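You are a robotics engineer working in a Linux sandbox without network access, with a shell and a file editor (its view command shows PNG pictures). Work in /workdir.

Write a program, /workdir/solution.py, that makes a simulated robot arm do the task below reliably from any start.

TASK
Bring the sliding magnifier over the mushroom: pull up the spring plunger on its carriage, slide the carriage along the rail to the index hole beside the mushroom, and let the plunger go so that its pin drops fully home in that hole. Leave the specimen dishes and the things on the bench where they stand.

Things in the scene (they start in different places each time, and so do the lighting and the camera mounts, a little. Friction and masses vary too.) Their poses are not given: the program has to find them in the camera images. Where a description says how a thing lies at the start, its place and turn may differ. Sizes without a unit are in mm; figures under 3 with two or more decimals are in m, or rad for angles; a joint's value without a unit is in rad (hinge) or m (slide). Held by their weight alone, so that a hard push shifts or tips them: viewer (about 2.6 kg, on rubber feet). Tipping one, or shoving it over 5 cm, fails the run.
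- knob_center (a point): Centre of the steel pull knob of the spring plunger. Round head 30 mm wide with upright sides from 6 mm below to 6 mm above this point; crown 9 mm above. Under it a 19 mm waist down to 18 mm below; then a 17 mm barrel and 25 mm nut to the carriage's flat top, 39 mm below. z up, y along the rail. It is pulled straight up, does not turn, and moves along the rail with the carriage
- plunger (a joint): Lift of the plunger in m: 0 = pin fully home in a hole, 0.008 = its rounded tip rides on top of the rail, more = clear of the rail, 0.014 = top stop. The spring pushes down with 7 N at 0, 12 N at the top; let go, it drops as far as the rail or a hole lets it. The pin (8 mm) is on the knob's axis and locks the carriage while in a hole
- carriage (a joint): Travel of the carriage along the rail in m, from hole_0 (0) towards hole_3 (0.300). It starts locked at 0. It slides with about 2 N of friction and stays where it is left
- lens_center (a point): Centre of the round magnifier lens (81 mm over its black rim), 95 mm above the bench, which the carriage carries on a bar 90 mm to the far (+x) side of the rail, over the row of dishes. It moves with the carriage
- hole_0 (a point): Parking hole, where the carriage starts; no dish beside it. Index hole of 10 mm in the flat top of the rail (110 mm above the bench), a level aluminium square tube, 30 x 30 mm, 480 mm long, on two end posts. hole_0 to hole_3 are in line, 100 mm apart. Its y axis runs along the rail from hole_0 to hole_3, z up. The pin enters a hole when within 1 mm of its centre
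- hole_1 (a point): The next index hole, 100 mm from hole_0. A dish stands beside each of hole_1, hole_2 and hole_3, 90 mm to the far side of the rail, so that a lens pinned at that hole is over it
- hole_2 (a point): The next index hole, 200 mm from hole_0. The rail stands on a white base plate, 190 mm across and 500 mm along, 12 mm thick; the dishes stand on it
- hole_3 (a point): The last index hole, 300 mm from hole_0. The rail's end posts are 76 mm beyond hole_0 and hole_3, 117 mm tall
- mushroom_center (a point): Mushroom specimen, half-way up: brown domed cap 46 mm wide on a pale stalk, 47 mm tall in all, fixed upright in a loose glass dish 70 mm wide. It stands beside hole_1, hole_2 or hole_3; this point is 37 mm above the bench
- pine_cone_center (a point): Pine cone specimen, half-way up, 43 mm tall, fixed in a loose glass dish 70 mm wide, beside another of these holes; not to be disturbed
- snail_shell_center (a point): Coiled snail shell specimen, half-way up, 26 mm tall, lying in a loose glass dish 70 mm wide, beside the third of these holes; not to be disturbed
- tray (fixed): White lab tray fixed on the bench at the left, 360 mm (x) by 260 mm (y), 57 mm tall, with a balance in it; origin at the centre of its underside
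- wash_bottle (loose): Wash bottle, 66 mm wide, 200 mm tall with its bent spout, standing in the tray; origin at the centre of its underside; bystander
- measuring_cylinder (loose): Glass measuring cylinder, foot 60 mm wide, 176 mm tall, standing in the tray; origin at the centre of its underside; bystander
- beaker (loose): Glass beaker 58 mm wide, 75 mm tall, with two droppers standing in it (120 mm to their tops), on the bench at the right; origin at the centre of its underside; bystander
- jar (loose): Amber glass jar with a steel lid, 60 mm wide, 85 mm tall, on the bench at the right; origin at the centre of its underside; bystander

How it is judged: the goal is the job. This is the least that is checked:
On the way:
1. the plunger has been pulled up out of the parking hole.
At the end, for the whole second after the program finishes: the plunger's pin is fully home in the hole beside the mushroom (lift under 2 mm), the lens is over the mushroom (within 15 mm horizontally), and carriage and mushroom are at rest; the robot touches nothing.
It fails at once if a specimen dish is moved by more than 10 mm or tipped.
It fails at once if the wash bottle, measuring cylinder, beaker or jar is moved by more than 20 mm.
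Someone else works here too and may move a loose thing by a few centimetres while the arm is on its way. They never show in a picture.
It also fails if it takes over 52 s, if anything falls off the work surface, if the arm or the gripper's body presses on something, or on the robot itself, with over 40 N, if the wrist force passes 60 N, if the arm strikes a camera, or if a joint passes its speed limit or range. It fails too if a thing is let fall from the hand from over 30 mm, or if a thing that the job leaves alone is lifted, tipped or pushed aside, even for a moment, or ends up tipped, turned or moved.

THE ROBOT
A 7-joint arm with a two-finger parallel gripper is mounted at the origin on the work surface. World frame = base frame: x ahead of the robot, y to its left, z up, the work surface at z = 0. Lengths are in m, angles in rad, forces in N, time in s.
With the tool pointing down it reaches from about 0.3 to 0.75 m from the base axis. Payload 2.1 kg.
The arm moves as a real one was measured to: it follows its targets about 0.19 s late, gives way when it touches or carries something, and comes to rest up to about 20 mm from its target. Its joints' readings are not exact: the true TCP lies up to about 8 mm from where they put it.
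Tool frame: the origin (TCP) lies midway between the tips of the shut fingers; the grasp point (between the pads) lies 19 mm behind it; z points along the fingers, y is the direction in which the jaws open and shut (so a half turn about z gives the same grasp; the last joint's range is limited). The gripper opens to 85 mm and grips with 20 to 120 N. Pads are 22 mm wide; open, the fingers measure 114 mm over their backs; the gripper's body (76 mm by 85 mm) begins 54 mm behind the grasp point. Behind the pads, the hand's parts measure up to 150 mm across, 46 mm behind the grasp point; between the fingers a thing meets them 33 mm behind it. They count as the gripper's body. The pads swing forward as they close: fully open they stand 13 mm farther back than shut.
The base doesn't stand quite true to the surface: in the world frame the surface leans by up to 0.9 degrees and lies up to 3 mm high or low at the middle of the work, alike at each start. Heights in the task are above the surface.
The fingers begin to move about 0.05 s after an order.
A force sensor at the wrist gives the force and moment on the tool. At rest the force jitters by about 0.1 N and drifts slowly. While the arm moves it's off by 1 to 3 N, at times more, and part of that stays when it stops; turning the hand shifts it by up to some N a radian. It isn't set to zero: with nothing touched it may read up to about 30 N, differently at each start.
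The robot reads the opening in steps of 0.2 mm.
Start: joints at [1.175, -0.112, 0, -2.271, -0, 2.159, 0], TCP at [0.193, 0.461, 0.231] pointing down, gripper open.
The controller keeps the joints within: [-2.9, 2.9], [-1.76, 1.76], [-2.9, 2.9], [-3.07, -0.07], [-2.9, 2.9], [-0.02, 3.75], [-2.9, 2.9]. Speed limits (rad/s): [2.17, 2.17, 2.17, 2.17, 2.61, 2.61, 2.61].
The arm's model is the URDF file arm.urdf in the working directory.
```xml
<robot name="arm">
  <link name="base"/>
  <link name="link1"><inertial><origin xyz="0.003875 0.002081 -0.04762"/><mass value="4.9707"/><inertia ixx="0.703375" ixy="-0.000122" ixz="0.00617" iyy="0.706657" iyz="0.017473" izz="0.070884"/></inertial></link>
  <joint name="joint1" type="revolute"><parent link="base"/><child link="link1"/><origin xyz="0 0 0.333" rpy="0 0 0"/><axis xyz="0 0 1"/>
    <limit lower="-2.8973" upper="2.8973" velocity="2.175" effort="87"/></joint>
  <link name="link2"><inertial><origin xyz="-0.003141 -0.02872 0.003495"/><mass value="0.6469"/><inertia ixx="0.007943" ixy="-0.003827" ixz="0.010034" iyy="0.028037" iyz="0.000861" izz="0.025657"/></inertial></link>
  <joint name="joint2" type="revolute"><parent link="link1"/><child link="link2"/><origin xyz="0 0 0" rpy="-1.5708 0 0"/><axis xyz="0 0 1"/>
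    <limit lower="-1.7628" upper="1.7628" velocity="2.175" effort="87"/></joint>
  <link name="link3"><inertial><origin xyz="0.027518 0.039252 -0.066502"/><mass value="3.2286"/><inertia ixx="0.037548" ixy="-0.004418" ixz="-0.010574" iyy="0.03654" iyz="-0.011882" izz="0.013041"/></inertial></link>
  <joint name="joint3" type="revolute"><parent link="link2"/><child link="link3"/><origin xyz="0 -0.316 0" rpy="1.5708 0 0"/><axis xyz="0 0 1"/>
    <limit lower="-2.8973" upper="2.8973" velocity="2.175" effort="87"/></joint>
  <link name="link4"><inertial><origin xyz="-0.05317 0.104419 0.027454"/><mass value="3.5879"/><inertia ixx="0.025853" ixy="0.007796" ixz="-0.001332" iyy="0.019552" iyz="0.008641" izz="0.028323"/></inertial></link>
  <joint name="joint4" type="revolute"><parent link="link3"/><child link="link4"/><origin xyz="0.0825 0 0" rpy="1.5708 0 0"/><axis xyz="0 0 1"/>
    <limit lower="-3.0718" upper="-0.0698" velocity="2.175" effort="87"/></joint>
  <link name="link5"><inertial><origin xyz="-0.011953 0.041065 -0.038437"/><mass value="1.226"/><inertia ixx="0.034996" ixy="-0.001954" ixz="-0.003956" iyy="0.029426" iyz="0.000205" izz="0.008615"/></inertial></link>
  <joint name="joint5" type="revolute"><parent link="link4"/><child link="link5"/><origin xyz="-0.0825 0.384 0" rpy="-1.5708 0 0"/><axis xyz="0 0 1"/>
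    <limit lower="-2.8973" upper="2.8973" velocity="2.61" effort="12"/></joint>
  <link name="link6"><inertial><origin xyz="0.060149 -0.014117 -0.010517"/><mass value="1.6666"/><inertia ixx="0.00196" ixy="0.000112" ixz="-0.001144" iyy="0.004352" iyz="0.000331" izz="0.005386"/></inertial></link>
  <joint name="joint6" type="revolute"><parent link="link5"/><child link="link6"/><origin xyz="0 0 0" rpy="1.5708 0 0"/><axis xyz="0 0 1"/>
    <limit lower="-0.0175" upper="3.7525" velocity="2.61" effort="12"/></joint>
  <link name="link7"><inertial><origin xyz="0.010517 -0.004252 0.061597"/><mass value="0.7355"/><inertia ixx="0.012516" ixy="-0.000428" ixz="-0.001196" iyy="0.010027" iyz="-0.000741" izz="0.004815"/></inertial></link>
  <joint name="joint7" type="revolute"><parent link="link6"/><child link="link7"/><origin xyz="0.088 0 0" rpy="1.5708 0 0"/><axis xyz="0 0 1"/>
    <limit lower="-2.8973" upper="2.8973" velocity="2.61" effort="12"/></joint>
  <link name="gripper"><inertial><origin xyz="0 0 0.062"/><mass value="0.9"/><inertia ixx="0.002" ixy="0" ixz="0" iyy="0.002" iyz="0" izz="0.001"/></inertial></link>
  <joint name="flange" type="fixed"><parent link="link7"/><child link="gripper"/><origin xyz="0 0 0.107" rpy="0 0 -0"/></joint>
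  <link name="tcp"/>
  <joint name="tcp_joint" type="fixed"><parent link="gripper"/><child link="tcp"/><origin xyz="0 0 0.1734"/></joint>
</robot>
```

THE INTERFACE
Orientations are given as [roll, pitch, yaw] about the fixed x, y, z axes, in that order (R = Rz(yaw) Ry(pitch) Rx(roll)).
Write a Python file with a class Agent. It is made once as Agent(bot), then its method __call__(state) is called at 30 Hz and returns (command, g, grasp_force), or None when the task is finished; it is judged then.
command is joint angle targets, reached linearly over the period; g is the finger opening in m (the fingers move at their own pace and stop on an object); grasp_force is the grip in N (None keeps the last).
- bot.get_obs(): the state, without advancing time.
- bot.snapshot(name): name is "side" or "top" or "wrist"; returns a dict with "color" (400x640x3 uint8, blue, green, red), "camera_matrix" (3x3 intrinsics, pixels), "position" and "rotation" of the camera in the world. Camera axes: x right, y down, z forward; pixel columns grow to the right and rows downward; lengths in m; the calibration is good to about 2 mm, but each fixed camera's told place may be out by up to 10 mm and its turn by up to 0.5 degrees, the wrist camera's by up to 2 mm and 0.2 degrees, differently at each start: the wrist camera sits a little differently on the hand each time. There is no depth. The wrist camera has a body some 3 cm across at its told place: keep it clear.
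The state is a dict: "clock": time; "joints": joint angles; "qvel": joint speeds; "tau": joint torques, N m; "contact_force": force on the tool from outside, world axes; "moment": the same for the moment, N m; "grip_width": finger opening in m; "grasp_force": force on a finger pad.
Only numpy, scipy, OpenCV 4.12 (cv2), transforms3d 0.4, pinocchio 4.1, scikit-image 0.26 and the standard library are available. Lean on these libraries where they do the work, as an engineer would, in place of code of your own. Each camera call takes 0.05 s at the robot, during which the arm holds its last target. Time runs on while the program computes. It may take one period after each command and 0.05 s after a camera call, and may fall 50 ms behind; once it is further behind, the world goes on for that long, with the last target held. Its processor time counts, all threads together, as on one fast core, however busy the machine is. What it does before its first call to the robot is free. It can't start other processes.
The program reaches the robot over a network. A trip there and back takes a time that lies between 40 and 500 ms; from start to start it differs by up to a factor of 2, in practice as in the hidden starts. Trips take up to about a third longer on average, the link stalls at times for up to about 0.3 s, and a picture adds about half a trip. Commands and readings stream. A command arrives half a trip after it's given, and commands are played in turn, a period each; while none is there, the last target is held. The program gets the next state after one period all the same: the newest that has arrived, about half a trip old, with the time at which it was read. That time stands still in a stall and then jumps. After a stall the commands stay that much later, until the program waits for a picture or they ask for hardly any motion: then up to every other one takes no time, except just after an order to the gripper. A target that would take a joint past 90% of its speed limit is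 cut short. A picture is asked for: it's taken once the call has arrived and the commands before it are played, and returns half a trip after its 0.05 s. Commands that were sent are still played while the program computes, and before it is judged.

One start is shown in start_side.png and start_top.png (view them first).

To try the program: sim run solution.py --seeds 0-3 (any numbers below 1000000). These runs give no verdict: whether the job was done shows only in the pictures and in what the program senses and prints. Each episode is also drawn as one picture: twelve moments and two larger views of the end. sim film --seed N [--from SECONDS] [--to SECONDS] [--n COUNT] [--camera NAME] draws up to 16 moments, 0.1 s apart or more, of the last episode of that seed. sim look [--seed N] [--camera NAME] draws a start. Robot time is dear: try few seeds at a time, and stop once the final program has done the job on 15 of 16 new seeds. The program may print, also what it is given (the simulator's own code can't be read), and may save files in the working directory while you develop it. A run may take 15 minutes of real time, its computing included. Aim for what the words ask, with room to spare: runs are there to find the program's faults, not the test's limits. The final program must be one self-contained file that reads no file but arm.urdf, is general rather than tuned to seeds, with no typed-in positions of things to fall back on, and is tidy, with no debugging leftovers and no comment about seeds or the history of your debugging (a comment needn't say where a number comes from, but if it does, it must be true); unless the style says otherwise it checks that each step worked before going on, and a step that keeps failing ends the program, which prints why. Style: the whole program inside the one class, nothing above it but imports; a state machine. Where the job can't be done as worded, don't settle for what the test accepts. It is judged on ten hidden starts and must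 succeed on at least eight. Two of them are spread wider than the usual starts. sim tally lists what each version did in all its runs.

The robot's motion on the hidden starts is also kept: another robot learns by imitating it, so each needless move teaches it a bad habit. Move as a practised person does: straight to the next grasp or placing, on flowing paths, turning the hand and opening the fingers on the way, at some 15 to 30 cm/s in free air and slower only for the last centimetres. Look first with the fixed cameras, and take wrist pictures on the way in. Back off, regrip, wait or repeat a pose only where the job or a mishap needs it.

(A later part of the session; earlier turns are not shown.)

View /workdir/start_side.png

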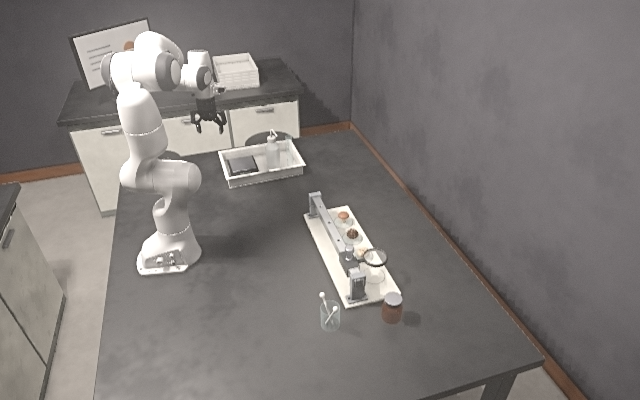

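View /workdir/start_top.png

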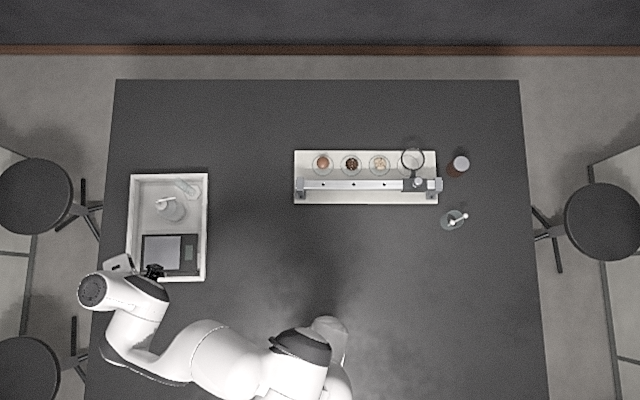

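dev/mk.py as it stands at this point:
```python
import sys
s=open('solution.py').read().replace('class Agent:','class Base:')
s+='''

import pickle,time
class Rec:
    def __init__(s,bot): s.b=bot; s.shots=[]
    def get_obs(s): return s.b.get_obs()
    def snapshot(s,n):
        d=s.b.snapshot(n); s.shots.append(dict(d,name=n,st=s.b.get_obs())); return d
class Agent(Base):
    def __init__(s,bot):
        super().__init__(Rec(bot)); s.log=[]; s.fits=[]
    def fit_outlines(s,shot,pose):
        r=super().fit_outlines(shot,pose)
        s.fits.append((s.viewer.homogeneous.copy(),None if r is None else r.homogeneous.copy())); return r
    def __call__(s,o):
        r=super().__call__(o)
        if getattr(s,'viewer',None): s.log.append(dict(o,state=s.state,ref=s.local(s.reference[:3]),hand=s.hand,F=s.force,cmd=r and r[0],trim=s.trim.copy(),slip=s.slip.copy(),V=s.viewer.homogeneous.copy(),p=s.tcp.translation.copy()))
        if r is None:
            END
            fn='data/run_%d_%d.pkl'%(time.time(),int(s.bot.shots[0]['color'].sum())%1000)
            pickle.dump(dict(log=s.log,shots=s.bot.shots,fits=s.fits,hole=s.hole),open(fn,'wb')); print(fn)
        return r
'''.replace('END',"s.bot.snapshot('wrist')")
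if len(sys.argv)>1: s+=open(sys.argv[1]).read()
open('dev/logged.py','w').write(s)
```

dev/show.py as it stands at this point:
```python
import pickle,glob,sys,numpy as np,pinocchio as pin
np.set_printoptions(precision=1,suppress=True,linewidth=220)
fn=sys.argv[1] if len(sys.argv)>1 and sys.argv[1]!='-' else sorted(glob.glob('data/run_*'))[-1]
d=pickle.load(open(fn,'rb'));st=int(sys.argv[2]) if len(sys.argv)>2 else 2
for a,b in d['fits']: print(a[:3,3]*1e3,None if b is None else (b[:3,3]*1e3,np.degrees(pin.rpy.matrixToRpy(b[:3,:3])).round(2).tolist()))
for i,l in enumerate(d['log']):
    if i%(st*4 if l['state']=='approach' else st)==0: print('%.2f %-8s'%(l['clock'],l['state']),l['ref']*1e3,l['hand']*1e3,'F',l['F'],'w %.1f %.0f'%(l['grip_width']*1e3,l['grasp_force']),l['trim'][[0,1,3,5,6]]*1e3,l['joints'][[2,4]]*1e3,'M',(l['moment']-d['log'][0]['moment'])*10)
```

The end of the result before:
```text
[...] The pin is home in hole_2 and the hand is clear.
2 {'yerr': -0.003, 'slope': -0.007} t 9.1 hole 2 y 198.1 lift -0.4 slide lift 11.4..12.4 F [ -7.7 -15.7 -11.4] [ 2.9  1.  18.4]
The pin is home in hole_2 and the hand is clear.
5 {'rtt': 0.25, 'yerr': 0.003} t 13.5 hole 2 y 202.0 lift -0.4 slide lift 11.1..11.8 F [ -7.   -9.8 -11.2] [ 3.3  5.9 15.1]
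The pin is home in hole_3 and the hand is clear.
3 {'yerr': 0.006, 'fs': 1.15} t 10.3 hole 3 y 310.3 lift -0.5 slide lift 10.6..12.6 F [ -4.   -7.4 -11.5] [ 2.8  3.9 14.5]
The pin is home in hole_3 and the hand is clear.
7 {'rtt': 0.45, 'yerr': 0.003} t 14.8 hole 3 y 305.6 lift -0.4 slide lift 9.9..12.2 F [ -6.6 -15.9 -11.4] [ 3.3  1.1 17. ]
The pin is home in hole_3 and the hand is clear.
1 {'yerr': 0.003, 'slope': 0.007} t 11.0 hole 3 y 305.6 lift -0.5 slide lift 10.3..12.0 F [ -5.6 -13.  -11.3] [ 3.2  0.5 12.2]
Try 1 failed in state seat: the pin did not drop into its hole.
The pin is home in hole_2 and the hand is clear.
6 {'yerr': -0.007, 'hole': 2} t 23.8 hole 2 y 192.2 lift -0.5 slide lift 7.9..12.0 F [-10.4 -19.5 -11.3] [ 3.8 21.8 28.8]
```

```bash
cd /workdir; cat > dev/summ.py <<'E'
import pickle,glob,sys,numpy as np,pinocchio as pin
np.set_printoptions(precision=1,suppress=True,linewidth=250)
for fn in sorted(glob.glob('data/run_*'))[-int(sys.argv[1]):]:
    d=pickle.load(open(fn,'rb'));L=d['log'];S=lambda *n:[l for l in L if l['state'] in n]
    seq=[(l['state'],round(l['clock'],1)) for i,l in enumerate(L) if i==0 or l['state']!=L[i-1]['state']]
    print(fn,'hole',d['hole'],' '.join('%s %.1f'%x for x in seq))
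    for a,b in d['fits']: print('   fit',None if b is None else ('%s d %s rpy %s'%(b[:3,3]*1e3,a[:3,:3].T@(b[:3,3]-a[:3,3])*1e3,np.degrees(pin.rpy.matrixToRpy(b[:3,:3])).round(2).tolist())),end='')
    print()
    if not S('seat'): continue
    g=S('grip')[-1];print('   grip at',g['hand']*1e3,'w',round(S('slide')[0]['grip_width']*1e3,1),end='')
    z=np.array([l['hand'][2] for l in S('slide') if l['hand'][1]>.005])*1e3-30;F=np.array([l['F'] for l in S('slide')]);print(' slide lift %.1f..%.1f'%(z.min(),z.max()),'F',F.min(0),F.max(0))
    f=S('feel');cp=-f[0]['F'][2];t=[l for l in f if -l['F'][2]<cp-4];o=np.array([0,d['hole']*.1,.03]);F=np.array([l['F'] for l in S('feel','seat','release')])
    print('   touch',(t[0]['hand']-o)*1e3 if t else None,'seat',(S('seat')[0]['hand']-o)*1e3,'home',(S('release')[-1]['hand']-o)*1e3,'F',F.min(0),F.max(0))
E
python dev/mk.py; sim run dev/logged.py --seeds 0-3; python dev/summ.py 4
```

```text
seed 0: ran (10.61 s)
  peaks (forces smoothed over 0.04 s; joint_speed as a share of its limit): {'wrist_N': 12.13, 'joint_speed': 0.38}
  printed:
    The mushroom stands beside hole_2.
    The pin is home in hole_2 and the hand is clear.
    data/run_1799216550_80.pkl
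seed 1: ran (10.07 s)
  peaks (forces smoothed over 0.04 s; joint_speed as a share of its limit): {'wrist_N': 11.81, 'joint_speed': 0.3}
  printed:
    The mushroom stands beside hole_1.
    The pin is home in hole_1 and the hand is clear.
    data/run_1799216552_209.pkl
seed 2: ran (10.44 s)
  peaks (forces smoothed over 0.04 s; joint_speed as a share of its limit): {'wrist_N': 12.51, 'joint_speed': 0.3}
  printed:
    The mushroom stands beside hole_2.
    The pin is home in hole_2 and the hand is clear.
    data/run_1799216551_925.pkl
seed 3: ran (12.11 s)
  peaks (forces smoothed over 0.04 s; joint_speed as a share of its limit): {'wrist_N': 14.15, 'joint_speed': 0.34}
  printed:
    The mushroom stands beside hole_3.
    The pin is home in hole_3 and the hand is clear.
    data/run_1799216555_735.pkl
seed 0 drawn, picture: /workdir/pics/film_8_0.png
seed 1 drawn, picture: /workdir/pics/film_8_1.png
seed 2 drawn, picture: /workdir/pics/film_8_2.png
seed 3 drawn, picture: /workdir/pics/film_8_3.png
4 run
data/run_1799216550_80.pkl hole 2 approach 0.0 align 2.5 descend 3.3 grip 4.3 pull 4.6 slide 5.3 feel 6.8 seat 7.5 release 8.1 withdraw 8.3
   fit [ 379.5 -214.5  113.9] d [  2.9 -11.    3.9] rpy [-0.09, -0.25, -29.67]   fit [ 377.2 -214.5  111.6] d [-2.  -1.1 -2.3] rpy [-0.22, -0.18, -29.6]
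   grip at [ 0.3  0.5 30.3] w 27.9 slide lift 10.0..12.6 F [ -0.9  -4.1 -11.3] [  1.6  -1.5 -10.1]
   touch [ 2.9 -2.8  9.6] seat [2.5 2.9 7.5] home [2.3 4.3 1.4] F [ -4.4  -6.  -10.7] [ 2.7 -0.2 12.4]
data/run_1799216551_925.pkl hole 2 approach 0.0 align 2.4 descend 3.2 grip 4.1 pull 4.4 slide 5.1 feel 6.6 seat 7.4 release 7.9 withdraw 8.1
   fit [ 532.8 -126.7  113. ] d [ -6.  -16.3   3. ] rpy [0.01, -0.7, -7.62]   fit [ 530.3 -126.1  110.7] d [-2.5  0.3 -2.3] rpy [-0.23, -0.69, -7.43]
   grip at [ 0.5  0.8 29.9] w 28.0 slide lift 9.4..13.3 F [ -2.1  -4.1 -12.1] [  1.8  -0.5 -10.4]
   touch [ 2.4 -2.7  9.5] seat [2.2 3.8 7. ] home [2.  3.7 1.4] F [ -4.4  -5.7 -11.9] [ 2.6 -1.1  8.4]
data/run_1799216552_209.pkl hole 1 approach 0.0 align 2.5 descend 3.3 grip 4.2 pull 4.6 slide 5.3 feel 6.2 seat 6.9 release 7.5 withdraw 7.7
   fit [ 615.8 -130.2  115.7] d [  6.3 -29.    5.7] rpy [-0.6, -0.45, 17.02]   fit [ 613.5 -131.1  112.8] d [-2.5 -0.1 -2.8] rpy [-0.74, -0.35, 17.07]
   grip at [ 1.2  1.8 29.9] w 27.9 slide lift 9.3..10.3 F [ -1.7  -3.8 -11.5] [ -0.3   0.4 -10.3]
   touch [ 1.9 -3.2  8. ] seat [1.8 2.3 5.4] home [1.9 3.5 0. ] F [ -4.3  -5.8 -11.5] [1.4 0.5 7.1]
data/run_1799216555_735.pkl hole 3 approach 0.0 align 2.4 descend 3.2 grip 4.3 pull 4.7 slide 5.4 feel 7.7 seat 8.6 release 9.3 withdraw 9.6
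   fit [ 481.2 -143.   114.5] d [ 7.7 -4.3  4.5] rpy [-0.49, -0.61, 8.85]   fit [ 479.1 -144.   112.9] d [-2.2 -0.7 -1.5] rpy [-0.58, -0.33, 8.98]
   grip at [ 0.8  0.6 30.4] w 27.9 slide lift 9.9..13.4 F [ -1.4  -4.  -12.8] [  3.4  -0.6 -10.7]
   touch [ 4.3 -1.8  9.7] seat [4.1 6.2 7.6] home [4.2 5.6 1.6] F [ -5.7  -5.3 -12.4] [ 4.3 -0.8  9.6]
```

View /workdir/pics/film_8_3.png

```bash
cd /workdir; python dev/show.py - 2; python - <<'E'
import pickle,glob,cv2,numpy as np
rows=[]
for fn in sorted(glob.glob('data/run_*'))[-4:]:
    d=pickle.load(open(fn,'rb'));rows.append(np.hstack([s['color'] for s in d['shots'][1:4]]))
cv2.imwrite('data/o.png',np.vstack(rows))
E
```

View /workdir/data/o.png

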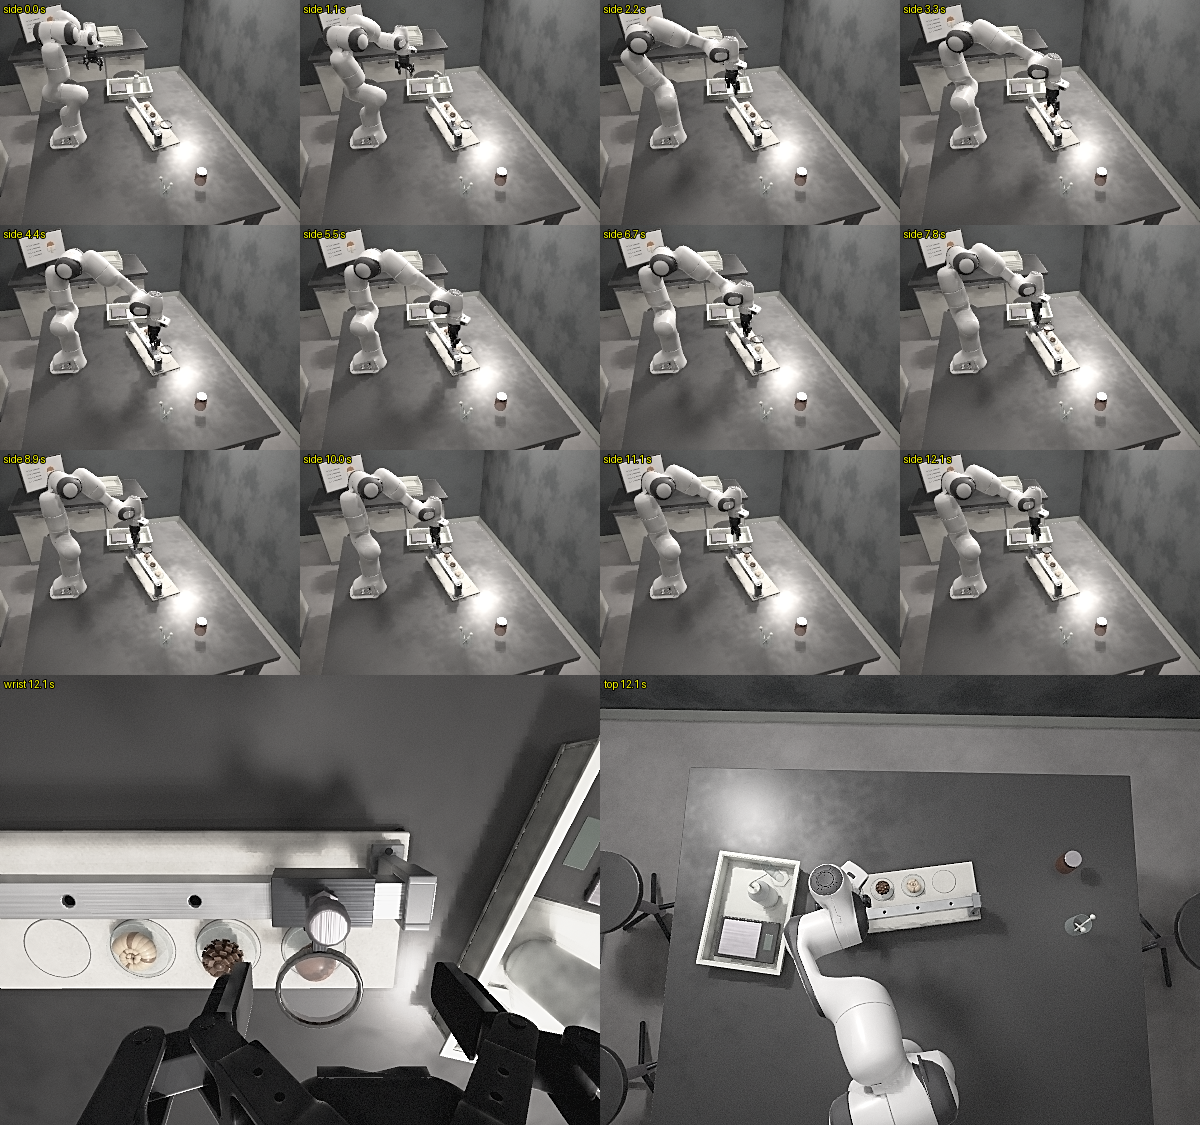

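```text
[ 473.  -139.7  110. ] (array([ 481.2, -143. ,  114.5]), [-0.49, -0.61, 8.85])
[ 481.2 -143.   114.5] (array([ 479.1, -144. ,  112.9]), [-0.58, -0.33, 8.98])
0.00 approach [-199.6  632.1  119.1] [-199.6  632.1  119.1] F [ 3.4 -0.5  0.3] w 85.5 0 [ 0.  -0.1 -0.1  0.2  0. ] [-0.  0.] M [0. 0. 0.]
0.42 approach [-191.3  607.9  121.1] [-199.6  632.1  119.1] F [ 3.3 -0.1  0.3] w 85.0 0 [ 0.  -0.8 -1.1  1.4  0. ] [ 0. -0.] M [0.7 0.2 0.1]
0.68 approach [-167.9  539.7  126.8] [-188.1  600.9  121.3] F [2.9 1.4 0.5] w 85.0 0 [ 0.1 -1.6 -2.1  2.5  0.3] [-0. -0.] M [1.1 0.7 0.2]
0.94 approach [-143.7  469.3  132.7] [-164.   532.3  127.4] F [ 3.6  0.  -0.1] w 85.0 0 [ 0.4 -2.3 -2.7  2.3  0.8] [ 0. -0.] M [-0.2  0.3  0.1]
1.22 approach [-119.5  398.9  138.5] [-140.6  460.2  133.4] F [ 3.3 -0.9 -0.3] w 85.0 0 [ 0.5 -2.2 -2.5  1.7  0.2] [-0. -0.] M [-0.2  0.5  0.1]
1.48 approach [-95.3 328.5 141.2] [-117.5  392.   139.2] F [ 4.6 -1.1  0.6] w 85.0 0 [ 0.5 -1.5 -1.8  1.2 -1.1] [-0. -0.] M [-0.2  0.5  0.2]
1.75 approach [-71.1 257.9 139.6] [-92.6 319.5 141.5] F [ 4.8 -1.8  1.4] w 85.0 0 [ 0.5 -0.4 -1.1  0.7 -2.3] [0. 0.] M [-0.   0.   0.1]
2.02 approach [-46.8 187.3 137.7] [-70.2 248.7 139.6] F [ 4.  -2.   0.5] w 85.0 0 [ 0.6  1.1  0.   0.9 -3. ] [ 0. -0.] M [-0.2  0.7  0.2]
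2.28 approach [-22.7 116.9 135.8] [-45.1 178.4 137.7] F [ 4.3 -1.7  0.4] w 85.0 0 [ 0.9  2.4  1.   1.  -3.4] [ 0. -0.] M [-0.2  0.7  0.2]
2.63 align    [-14.8  73.8 122.1] [-20.   94.5 128.8] F [ 4.2 -2.1  0.1] w 85.0 0 [ 1.1  3.1  1.6  1.  -3.6] [ 0. -0.] M [-2.4 -0.2  0.1]
2.69 align    [-12.8  64.3 117.6] [-17.6  85.8 126.6] F [ 4.9 -4.1 -1. ] w 85.0 0 [ 1.1  3.   1.4  1.3 -3.6] [0. 0.] M [-2.5 -0.1  0.1]
2.77 align    [-10.5  55.3 113.2] [-15.7  80.5 124.2] F [ 4.3 -4.  -0.2] w 85.0 0 [ 1.   2.6  1.   1.7 -3.9] [ 0. -0.] M [-1.9  0.1  0. ]
2.83 align    [ -7.9  46.5 109.2] [-14.1  78.3 122.5] F [ 3.8 -2.2  0.3] w 85.0 0 [ 0.9  2.   0.4  2.2 -4.2] [ 0. -0.] M [0.8 0.3 0.1]
2.90 align    [ -5.6  38.2 105.1] [-12.3  72.4 119.2] F [ 3.8 -1.2  0.4] w 85.0 0 [ 0.7  1.4 -0.   2.4 -4.5] [0. 0.] M [0.8 0.8 0.1]
2.97 align    [ -4.   30.5 100.7] [-11.   64.5 115.5] F [ 3.3 -1.5 -0.3] w 85.0 0 [ 0.6  1.  -0.3  2.4 -4.5] [0. 0.] M [0.5 1.1 0.2]
3.03 align    [-2.9 23.3 96. ] [ -9.3  54.8 111.7] F [ 3.2 -2.1 -0.3] w 85.0 0 [ 0.4  0.8 -0.4  2.3 -4.3] [ 0. -0.] M [-0.   1.   0.2]
3.10 align    [-2.  16.3 91.1] [ -7.3  44.6 107.8] F [ 2.6 -2.6 -0. ] w 85.0 0 [ 0.4  0.7 -0.4  2.3 -4. ] [ 0. -0.] M [-0.6  0.7  0.1]
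3.16 align    [-1.2  9.9 86.2] [ -5.7  36.3 104. ] F [ 2.6 -2.1 -0.1] w 85.0 0 [ 0.4  0.8 -0.3  2.2 -3.7] [ 0. -0.] M [-0.7  0.5  0.2]
3.23 descend  [ 2.   1.7 75.8] [ -2.1  27.6 100. ] F [0. 0. 0.] w 85.0 0 [ 0.5  1.   0.   2.3 -3. ] [0. 0.] M [-0.6  0.7  0.1]
3.52 descend  [ 2.   0.8 71. ] [ 0.8  3.1 79.2] F [ 0.2 -0.2  0.1] w 85.0 0 [ 0.6  1.1  0.   2.4 -2.8] [ 0. -0.] M [-1.2  0.7  0.2]
3.58 descend  [ 1.6  0.5 66.1] [ 1.2  1.6 76.5] F [-0.1  0.1 -0.2] w 85.0 0 [ 0.7  1.  -0.1  2.8 -2.6] [0. 0.] M [-0.9  0.7  0.1]
3.65 descend  [ 1.1  0.4 61. ] [ 1.7  1.3 75.2] F [ 0.1  0.1 -0.1] w 80.5 0 [ 0.7  0.8 -0.4  3.2 -2.4] [0.1 0. ] M [-0.1  0.7  0.2]
3.72 descend  [ 0.5  0.2 56. ] [ 2.5  0.9 73.8] F [0.5 0.1 0.9] w 71.6 0 [ 0.7  0.6 -0.7  3.6 -2.2] [ 0.1 -0. ] M [-0.3  0.3  0.2]
3.78 descend  [ 0.2  0.1 51.1] [ 2.6  0.8 70.5] F [0.5 0.2 1.2] w 62.2 0 [ 0.7  0.5 -0.9  3.7 -2.1] [0.1 0. ] M [-0.4  0.5  0.2]
3.85 descend  [ 0.   0.  46.3] [ 2.   1.1 65.5] F [0.5 0.3 0.8] w 58.1 0 [ 0.6  0.4 -1.   3.7 -2. ] [0.1 0. ] M [-0.3  0.8  0.1]
3.92 descend  [ 0.  -0.  41.7] [ 1.2  1.4 59.6] F [0.3 0.5 0.6] w 58.1 0 [ 0.5  0.4 -1.   3.7 -2. ] [ 0.1 -0. ] M [-0.3  0.8  0.1]
3.98 descend  [ 0.  -0.  37.4] [ 0.6  1.4 53.7] F [0.5 0.3 0.6] w 58.1 0 [ 0.4  0.4 -1.   3.8 -2.1] [ 0.1 -0. ] M [-0.2  0.9  0.1]
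4.05 descend  [ 0.  -0.  33.9] [ 0.2  1.4 48. ] F [ 0.3 -0.2  0.4] w 58.1 0 [ 0.3  0.5 -1.   3.9 -2.2] [ 0.1 -0. ] M [-0.3  0.9  0.1]
4.12 descend  [ 0.  -0.  31.6] [ 0.2  1.3 42.9] F [0.2 0.1 0.3] w 58.1 0 [ 0.1  0.5 -1.   4.  -2.4] [ 0.1 -0. ] M [-0.3  0.8  0.2]
4.18 descend  [ 0.  -0.  30.4] [ 0.2  1.2 38.2] F [ 0.6  0.2 -0.3] w 58.1 0 [-0.   0.4 -1.   4.1 -2.5] [ 0.1 -0. ] M [-0.3  0.7  0.2]
4.25 descend  [ 0. -0. 30.] [ 0.2  1.  34.3] F [ 0.8  0.3 -0.3] w 58.1 0 [-0.1  0.4 -1.1  4.3 -2.7] [ 0. -0.] M [-0.3  0.8  0.1]
4.32 grip     [ 0. -0. 30.] [ 0.2  0.8 31.6] F [0. 0. 0.] w 58.1 0 [-0.2  0.4 -1.2  4.4 -2.9] [ 0.1 -0. ] M [-0.3  0.8  0.2]
4.38 grip     [ 0. -0. 30.] [ 0.3  0.6 30.3] F [0. 0. 0.] w 58.1 0 [-0.3  0.3 -1.3  4.6 -3. ] [ 0.1 -0. ] M [-0.4  0.8  0.1]
4.45 grip     [ 0. -0. 30.] [ 0.4  0.3 30.1] F [0. 0. 0.] w 58.1 0 [-0.3  0.3 -1.4  4.7 -3.1] [0.1 0. ] M [-0.3  1.   0.1]
4.52 grip     [ 0. -0. 30.] [ 0.5  0.2 30.2] F [0. 0. 0.] w 49.7 0 [-0.4  0.2 -1.5  4.7 -3.2] [0.1 0. ] M [-0.2  0.9  0.2]
4.58 grip     [ 0. -0. 30.] [ 0.5  0.2 30.2] F [ 0.  0. -0.] w 39.7 0 [-0.4  0.1 -1.5  4.8 -3.2] [ 0.1 -0. ] M [-0.3  0.8  0.1]
4.65 grip     [ 0. -0. 30.] [ 0.8  0.6 30.4] F [-0.9  4.3  4.4] w 29.9 6 [-0.5  0.1 -1.6  4.8 -3.3] [0.8 0.9] M [33.5 14.4 -0.3]
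4.72 pull     [ 0.   0.  30.1] [-0.4  0.2 29.9] F [-1.8  4.   2.7] w 27.9 45 [-0.5  0.1 -1.6  4.8 -3.3] [2.5 2.3] M [ 1.8 -1.6  0.3]
4.78 pull     [ 0.   0.  30.4] [-0.4  0.1 29.9] F [0.9 0.4 0.6] w 27.9 45 [-0.5  0.1 -1.7  4.8 -3.3] [2.5 2.3] M [ 2.1 -1.3  0.4]
4.85 pull     [ 0.   0.  31.5] [-0.4  0.1 29.9] F [1.  0.5 0.6] w 27.9 45 [-0.5  0.  -1.7  4.8 -3.3] [2.5 2.3] M [ 1.6 -1.3  0.4]
4.91 pull     [ 0.   0.  33.3] [-0.4  0.1 29.9] F [0.9 0.6 0.6] w 27.9 45 [-0.5  0.  -1.7  4.8 -3.3] [2.5 2.3] M [ 1.6 -1.3  0.4]
4.98 pull     [ 0.   0.  35.8] [-0.4  0.1 29.9] F [ 0.9  0.6 -0.1] w 27.9 45 [-0.5 -0.  -1.7  4.8 -3.3] [2.5 2.3] M [ 1.4 -1.2  0.4]
5.05 pull     [ 0.   0.  38.4] [-0.2  0.  30.2] F [ 1.   0.7 -4.8] w 27.9 45 [-0.5  0.  -1.7  4.8 -3.3] [2.5 2.3] M [ 1.6 -1.6  0.3]
5.12 pull     [ 0.   0.  40.3] [-0.1 -0.  30.5] F [ 0.9  0.7 -9.1] w 27.9 45 [-0.5  0.  -1.6  4.8 -3.3] [2.5 2.3] M [ 2.2 -0.   0.3]
5.18 pull     [ 0.   0.  41.3] [-0.1 -0.  31.7] F [ 0.4  0.8 -9.8] w 27.9 45 [-0.5  0.  -1.6  4.7 -3.3] [2.5 2.3] M [1.3 1.1 0.4]
5.25 pull     [ 0.   0.  41.7] [-0.1 -0.  33.9] F [ -0.3   0.3 -10. ] w 27.9 45 [-0.5  0.  -1.6  4.7 -3.3] [2.5 2.3] M [-0.2  2.7  0.5]
5.31 pull     [ 0.   0.  41.8] [-0.1 -0.  36.1] F [ -0.7  -0.2 -10.4] w 27.9 45 [-0.5 -0.  -1.7  4.8 -3.3] [2.5 2.3] M [-1.8  3.5  0.4]
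5.38 pull     [ 0.   0.  41.8] [-0.1 -0.  38.4] F [ -0.7  -0.5 -10.6] w 27.9 45 [-0.5 -0.  -1.7  4.9 -3.3] [2.5 2.3] M [-3.4  3.7  0.5]
5.44 slide    [-0.   0.1 41.8] [-0.1 -0.  39.4] F [ -1.   -0.8 -10.8] w 27.9 45 [-0.5 -0.1 -1.8  5.  -3.3] [2.5 2.3] M [-3.8  3.3  0.4]
5.52 slide    [ 0.   0.4 41.8] [-0.  -0.  39.6] F [ -1.3  -0.7 -11. ] w 27.9 45 [-0.5 -0.2 -1.8  4.8 -3.3] [2.5 2.3] M [-3.4  4.6  0.5]
5.58 slide    [-0.   1.7 41.8] [-0.  -0.  39.6] F [ -1.3  -0.6 -11.2] w 27.9 45 [-0.5 -0.4 -1.7  4.6 -3.3] [2.5 2.3] M [-3.3  4.5  0.5]
5.65 slide    [ 0.   4.5 41.8] [-0.  -0.  39.6] F [ -1.3  -0.7 -11.3] w 27.9 45 [-0.5 -0.6 -1.6  4.3 -3.3] [2.5 2.3] M [-3.3  4.5  0.5]
5.72 slide    [ 0.   9.6 41.8] [-0.  -0.  39.6] F [ -1.3  -0.7 -11.2] w 27.9 45 [-0.5 -0.8 -1.6  4.1 -3.3] [2.5 2.3] M [-3.4  4.4  0.4]
5.78 slide    [ 0.  16.9 41.8] [-0.   0.2 39.6] F [ -1.4  -1.6 -11.1] w 27.9 45 [-0.5 -1.  -1.5  3.8 -3.3] [2.5 2.3] M [-7.7  3.6  0.3]
5.85 slide    [-0.  25.8 41.8] [-0.1  1.5 39.6] F [ -1.   -2.9 -11.5] w 27.9 45 [-0.5 -1.3 -1.4  3.5 -3.3] [2.5 2.3] M [-9.   1.5 -0. ]
5.91 slide    [ 0.  35.5 41.8] [-0.   4.3 39.8] F [ -1.   -3.1 -11.6] w 27.9 45 [-0.5 -1.5 -1.4  3.3 -3.3] [2.5 2.3] M [-9.9  1.  -0.2]
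5.97 slide    [ 0.  45.5 41.8] [ 0.   9.9 40.1] F [ -0.4  -3.6 -11.5] w 27.9 45 [-0.5 -1.7 -1.4  3.2 -3.3] [2.5 2.3] M [-10.5   0.1  -0.2]
6.05 slide    [ 0.  55.5 41.8] [ 0.2 19.1 40.5] F [ -0.4  -3.9 -11.7] w 27.9 45 [-0.5 -1.9 -1.4  3.2 -3.3] [2.5 2.3] M [-10.2  -0.6  -0.3]
6.11 slide    [ 0.  65.5 41.8] [ 0.3 27.6 40.9] F [ -0.1  -3.9 -11.5] w 27.9 45 [-0.5 -2.1 -1.6  3.2 -3.3] [2.5 2.3] M [-9.5 -0.8 -0.3]
6.18 slide    [ 0.  75.5 41.8] [ 0.5 39.2 41.2] F [  0.1  -3.7 -11.6] w 27.9 45 [-0.5 -2.3 -1.7  3.4 -3.3] [2.5 2.3] M [-9.  -0.5 -0.2]
6.25 slide    [ 0.  85.5 41.8] [ 0.7 49.5 41.3] F [ -0.4  -2.9 -11.5] w 27.9 45 [-0.5 -2.4 -1.9  3.5 -3.3] [2.5 2.3] M [-8.6 -0.4 -0.2]
6.31 slide    [-0.  95.5 41.8] [ 0.8 58.3 41.4] F [ -0.4  -2.2 -11.5] w 27.9 45 [-0.5 -2.5 -2.   3.7 -3.3] [2.5 2.3] M [-8.5 -0.6 -0.3]
6.38 slide    [  0.  105.5  41.8] [ 1.  68.2 41.4] F [ -0.1  -2.1 -12.2] w 27.9 45 [-0.5 -2.6 -2.   3.7 -3.3] [2.5 2.3] M [-8.3 -0.9 -0.2]
6.45 slide    [  0.  115.5  41.8] [ 1.2 79.3 41.5] F [  0.6  -2.7 -12.2] w 27.9 45 [-0.5 -2.7 -2.   3.7 -3.3] [2.5 2.3] M [-8.3 -1.2 -0.2]
6.52 slide    [ -0.  125.5  41.8] [ 1.3 89.3 41.6] F [  0.1  -3.2 -11.7] w 27.9 45 [-0.5 -2.7 -2.   3.7 -3.3] [2.5 2.3] M [-8.1 -1.4 -0.2]
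6.58 slide    [  0.  135.5  41.8] [ 1.5 98.  41.6] F [ -0.   -2.9 -11.8] w 27.9 45 [-0.5 -2.7 -2.   3.6 -3.3] [2.5 2.3] M [-8.  -1.6 -0.2]
6.65 slide    [  0.  145.5  41.8] [  1.6 109.2  41.7] F [  0.8  -2.6 -11.6] w 27.9 45 [-0.5 -2.7 -1.9  3.5 -3.3] [2.5 2.3] M [-7.9 -2.  -0.3]
6.71 slide    [  0.  155.5  41.8] [  1.8 118.   41.7] F [  0.8  -2.1 -12.3] w 27.9 45 [-0.5 -2.7 -1.9  3.4 -3.3] [2.5 2.3] M [-7.7 -2.6 -0.2]
6.78 slide    [  0.  165.5  41.8] [  1.9 129.3  41.9] F [  1.4  -2.6 -12.2] w 27.9 45 [-0.5 -2.6 -1.8  3.3 -3.3] [2.5 2.3] M [-7.5 -2.9 -0.3]
6.85 slide    [  0.  175.5  41.8] [  2.1 139.4  42.1] F [  1.3  -3.  -12.3] w 27.9 45 [-0.5 -2.6 -1.8  3.3 -3.3] [2.5 2.3] M [-7.3 -3.3 -0.3]
6.92 slide    [  0.  185.5  41.8] [  2.2 149.5  42.3] F [  1.4  -3.1 -12.4] w 27.9 45 [-0.5 -2.5 -1.8  3.3 -3.3] [2.5 2.3] M [-7.2 -3.7 -0.3]
6.98 slide    [  0.  195.5  41.8] [  2.4 159.5  42.4] F [  1.7  -2.8 -12.2] w 27.9 45 [-0.5 -2.4 -1.7  3.3 -3.3] [2.5 2.3] M [-7.1 -4.  -0.4]
7.05 slide    [ -0.  205.5  41.8] [  2.5 169.5  42.5] F [  2.   -3.1 -12. ] w 27.9 45 [-0.5 -2.3 -1.7  3.4 -3.3] [2.5 2.3] M [-6.9 -4.3 -0.3]
7.12 slide    [  0.  215.5  41.8] [  2.6 179.5  42.6] F [  2.2  -2.9 -12.3] w 27.9 45 [-0.5 -2.2 -1.7  3.4 -3.3] [2.5 2.3] M [-6.9 -4.5 -0.4]
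7.17 slide    [  0.  225.5  41.8] [  2.8 188.3  42.7] F [  2.   -2.9 -12.8] w 27.9 45 [-0.5 -2.1 -1.7  3.5 -3.3] [2.5 2.3] M [-6.8 -4.7 -0.3]
7.25 slide    [  0.  235.5  41.8] [  2.9 199.6  42.8] F [  1.3  -3.1 -12.2] w 27.9 45 [-0.5 -2.  -1.7  3.6 -3.3] [2.5 2.3] M [-6.9 -3.5 -0.3]
7.32 slide    [  0.  245.5  41.8] [  3.1 209.6  42.8] F [  1.1  -3.2 -11.5] w 27.9 45 [-0.5 -1.8 -1.7  3.6 -3.3] [2.5 2.3] M [-6.9 -3.  -0.2]
7.32 slide    [  0.  255.5  41.8] [  3.1 209.6  42.8] F [  0.5  -3.1 -11.5] w 27.9 45 [-0.5 -1.7 -1.7  3.7 -3.3] [2.5 2.3] M [-6.9 -3.  -0.2]
7.45 slide    [ -0.  265.2  41.8] [  3.3 229.6  42.9] F [  1.6  -2.9 -11.9] w 27.9 45 [-0.5 -1.5 -1.7  3.7 -3.3] [2.5 2.3] M [-6.2 -6.2 -0.2]
7.52 slide    [  0.  274.2  41.8] [  3.4 239.4  43. ] F [  3.   -2.4 -12.2] w 27.9 45 [-0.5 -1.3 -1.6  3.7 -3.3] [2.5 2.3] M [-4.  -7.  -0.4]
7.58 slide    [  0.  281.6  41.8] [  3.5 247.4  43.3] F [  3.3  -1.9 -12.6] w 27.9 45 [-0.5 -1.  -1.3  3.5 -3.3] [2.5 2.3] M [-4.1 -7.6 -0.6]
7.65 feel     [  0.  287.3  41.8] [  3.6 254.1  43.7] F [  2.6  -2.6 -12.2] w 27.9 45 [-0.5 -0.7 -1.   3.1 -3.3] [2.5 2.3] M [-5.5 -7.2 -0.4]
7.72 feel     [  0.  291.2  41.7] [  3.7 261.2  43.9] F [  2.3  -3.6 -12.1] w 27.9 45 [-0.5 -0.4 -0.6  2.6 -3.3] [2.5 2.3] M [-6.  -7.2 -0.2]
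7.78 feel     [  0.  293.9  41.2] [  3.8 267.9  44. ] F [  2.3  -3.6 -12.4] w 27.9 45 [-0.5 -0.1 -0.2  2.  -3.3] [2.5 2.3] M [-5.7 -6.9 -0.2]
7.84 feel     [  0.  295.8  40.1] [  3.9 275.7  44.1] F [  1.9  -3.7 -11.9] w 27.9 45 [-0.5  0.1  0.3  1.3 -3.3] [2.5 2.3] M [-4.9 -6.2 -0.2]
7.92 feel     [ -0.  297.   38.4] [  4.  283.5  44.2] F [  2.1  -2.6 -11.4] w 27.9 45 [-0.5  0.4  0.7  0.7 -3.3] [2.5 2.3] M [-3.8 -6.5 -0.2]
7.97 feel     [  0.  298.   36.4] [  4.1 288.2  44.2] F [  2.2  -1.5 -11.5] w 27.9 45 [-0.5  0.8  1.2 -0.  -3.3] [2.5 2.3] M [-3.4 -6.1 -0.3]
8.05 feel     [  0.  298.9  34.7] [  4.1 292.5  44.1] F [  2.5  -1.7 -11.4] w 27.9 45 [-0.5  1.1  1.7 -0.7 -3.3] [2.5 2.3] M [-3.1 -7.  -0.3]
8.12 feel     [  0.  299.8  33.6] [  4.1 294.9  43.5] F [  3.2  -2.  -11.2] w 27.9 45 [-0.5  1.4  2.2 -1.4 -3.3] [2.5 2.3] M [-2.9 -8.4 -0.3]
8.17 feel     [  0.  300.8  33.1] [  4.  296.1  42.8] F [  3.5  -2.1 -11. ] w 27.9 45 [-0.5  1.6  2.6 -1.9 -3.3] [2.5 2.3] M [-2.7 -9.7 -0.3]
8.23 feel     [  0.  301.8  33. ] [  4.2 297.3  41.3] F [  2.7  -2.  -10.6] w 27.9 45 [-0.5  1.8  2.9 -2.3 -3.3] [2.5 2.3] M [-3.6 -5.9 -0.3]
8.32 feel     [  0.  302.8  33. ] [  4.4 298.5  39.4] F [ 0.3 -3.9 -5.7] w 27.9 46 [-0.5  2.   3.2 -2.7 -3.3] [2.5 2.3] M [-12.7   2.9   0. ]
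8.38 feel     [ -0.  303.8  33. ] [  4.1 299.7  39.2] F [ 0.8 -3.5 -6.3] w 27.9 45 [-0.5  2.1  3.4 -3.1 -3.3] [2.5 2.3] M [-2.6 -7.3 -0.5]
8.45 feel     [  0.  304.8  33. ] [  4.  301.8  39. ] F [ 3.7 -2.5 -9.1] w 27.9 45 [-0.6  2.3  3.6 -3.4 -3.3] [2.5 2.3] M [ -2.7 -11.4  -0.6]
8.52 feel     [  0.  305.8  33. ] [  4.1 303.9  38.5] F [ 4.3 -2.2 -9.6] w 27.9 45 [-0.6  2.4  3.8 -3.6 -3.3] [2.5 2.3] M [ -2.7 -10.4  -0.7]
8.57 feel     [  0.  306.8  33. ] [  4.1 305.4  38. ] F [ 4.2 -2.2 -9.5] w 27.9 45 [-0.6  2.5  4.  -3.8 -3.3] [2.5 2.3] M [ -2.5 -10.   -0.7]
8.65 seat     [  4.1 306.2  37.5] [  4.2 306.6  37.4] F [ 3.1 -3.4 -8. ] w 27.9 46 [-0.6  2.5  4.  -3.9 -3.3] [2.5 2.3] M [-11.6  -6.1  -0.4]
8.72 seat     [  4.1 306.2  37.1] [  4.3 306.6  37.4] F [ 1.7 -4.4 -7. ] w 27.9 46 [-0.6  2.5  4.1 -4.  -3.3] [2.5 2.3] M [-10.7  -5.3  -0.2]
8.78 seat     [  4.1 306.2  35.8] [  4.3 306.6  37.4] F [ 1.6 -4.6 -7.4] w 27.9 46 [-0.6  2.6  4.2 -4.1 -3.3] [2.5 2.3] M [-11.2  -5.4  -0.1]
8.85 seat     [  4.1 306.2  33.7] [  4.3 306.6  37.4] F [ 1.7 -5.  -7.4] w 27.9 46 [-0.6  2.6  4.2 -4.2 -3.3] [2.5 2.3] M [-12.4  -5.9   0. ]
8.92 seat     [  4.1 306.2  31.2] [  4.4 306.5  37.5] F [ 1.3 -4.5 -8.3] w 27.9 45 [-0.6  2.7  4.3 -4.3 -3.3] [2.  2.3] M [-5.4 -0.9  0. ]
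8.98 seat     [  4.1 306.2  29. ] [  4.5 306.3  37.5] F [-0.3 -1.5 -8.9] w 27.9 45 [-0.6  2.7  4.4 -4.5 -3.3] [1.7 2.3] M [-2.   2.3 -0.1]
9.05 seat     [  4.1 306.2  27.7] [  4.5 306.3  37.5] F [-0.7 -0.9 -7.9] w 27.9 46 [-0.6  2.8  4.5 -4.6 -3.3] [1.7 2.3] M [-1.3  3.1 -0.1]
9.12 seat     [  4.1 306.2  27.1] [  4.4 306.3  37.2] F [-0.6 -0.9 -6.2] w 27.9 46 [-0.6  2.9  4.5 -4.6 -3.3] [1.7 2.3] M [-1.7  1.8 -0. ]
9.18 seat     [  4.1 306.2  27. ] [  4.4 306.2  36.5] F [-0.4 -1.9 -5.1] w 27.9 46 [-0.6  3.   4.5 -4.4 -3.3] [1.5 2.3] M [-5.9  1.4  0. ]
9.25 seat     [  4.1 306.2  27. ] [  4.1 305.9  34.4] F [ 0.5 -2.  -4.8] w 27.9 46 [-0.6  3.2  4.4 -4.1 -3.3] [0.9 2.3] M [-2.8 -5.4  0.2]
9.32 release  [  4.7 305.7  31.6] [  4.7 305.7  31.6] F [-1.6 -2.5  2.3] w 27.9 47 [-0.6  3.3  4.3 -4.  -3.3] [0.3 2.3] M [-12.6  25.5   0.6]
9.38 release  [  4.7 305.7  31.6] [  4.4 305.7  31.8] F [-5.7 -3.2  9.6] w 27.9 47 [-0.6  3.3  4.4 -4.  -3.2] [0.2 2.3] M [-8.1 10.7  0.4]
9.44 release  [  4.7 305.7  31.6] [  4.4 305.6  31.8] F [-3.9 -2.8  6.5] w 27.9 47 [-0.5  3.4  4.4 -3.9 -3.1] [0.2 2.3] M [-8.1 10.6  0.5]
9.52 release  [  4.7 305.7  31.6] [  4.4 305.6  31.8] F [-3.9 -2.8  6.5] w 27.9 47 [-0.5  3.5  4.5 -3.9 -3.1] [0.2 2.3] M [-8.1 10.6  0.4]
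9.57 release  [  4.7 305.7  31.6] [  4.2 305.6  31.6] F [-2.6 -2.4  4.2] w 30.3 0 [-0.5  3.5  4.5 -3.9 -3. ] [0.2 2.3] M [-3.5  0.   0.3]
9.65 withdraw [  4.7 305.7  31.8] [  3.9 305.6  31. ] F [ 0.2 -0.6 -0.3] w 41.1 0 [-0.5  3.5  4.6 -3.9 -2.9] [0.2 2.3] M [-0.8  0.7  0.1]
9.72 withdraw [  4.7 305.7  33. ] [  3.9 305.6  31. ] F [ 0.1 -0.2 -0.2] w 51.0 0 [-0.5  3.5  4.7 -3.9 -2.8] [0.2 2.3] M [-0.8  0.9  0.1]
9.78 withdraw [  4.7 305.7  36.3] [  4.  305.6  31.1] F [ 0.1 -0.1  0. ] w 59.6 0 [-0.5  3.5  4.7 -3.9 -2.7] [0.2 2.3] M [-0.3  0.7  0.1]
9.85 withdraw [  4.7 305.7  42.3] [  4.  305.6  31.1] F [ 0.3 -0.  -0. ] w 70.4 0 [-0.5  3.5  4.8 -3.9 -2.7] [0.2 2.3] M [-0.4  0.6  0.1]
9.92 withdraw [  4.7 305.7  50.9] [  4.  305.6  31.1] F [ 0.2 -0.1 -0.1] w 79.3 0 [-0.5  3.5  4.9 -3.8 -2.6] [0.2 2.3] M [-0.4  0.7  0.1]
9.97 withdraw [  4.7 305.7  61. ] [  4.4 305.7  31.4] F [ 0.  -0.1 -0.4] w 84.7 0 [-0.5  3.5  4.9 -3.8 -2.5] [0.2 2.3] M [-0.1  1.   0.2]
10.03 withdraw [  4.7 305.7  71.4] [  5.  305.8  32.6] F [ 0.1  0.2 -1. ] w 85.0 0 [-0.5  3.5  4.9 -3.8 -2.4] [0.2 2.3] M [0.1 0.7 0.2]
10.11 withdraw [  4.7 305.7  80.8] [  5.5 305.9  36.9] F [ 0.2  0.5 -1.7] w 85.0 0 [-0.5  3.4  4.7 -3.7 -2.3] [0.2 2.3] M [-0.   0.7  0.2]
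10.18 withdraw [  4.7 305.7  88. ] [  6.  306.   45.3] F [ 0.   0.4 -1.8] w 85.0 0 [-0.5  3.1  4.4 -3.6 -2.3] [0.2 2.3] M [-0.1  0.7  0.1]
10.25 withdraw [  4.7 305.7  92.5] [  6.4 306.1  55.5] F [ 0.4 -0.2 -1.2] w 85.0 0 [-0.5  2.9  4.1 -3.5 -2.2] [0.2 2.3] M [-0.1  0.7  0.1]
10.31 withdraw [  4.7 305.7  94.5] [  6.7 306.2  65.5] F [ 0.  -0.8 -0.3] w 85.0 0 [-0.5  2.6  3.7 -3.5 -2.1] [0.2 2.3] M [0.  0.6 0.1]
10.38 withdraw [  4.7 305.7  95. ] [  6.9 306.2  77.8] F [-0.2 -0.   0. ] w 85.0 0 [-0.5  2.3  3.4 -3.6 -2. ] [0.2 2.3] M [0.  0.8 0.2]
10.44 withdraw [  4.7 305.7  95. ] [  6.9 306.2  85.7] F [-0.4 -0.   0.1] w 85.0 0 [-0.5  2.   3.2 -3.7 -1.9] [0.2 2.3] M [-0.1  0.7  0.1]
```

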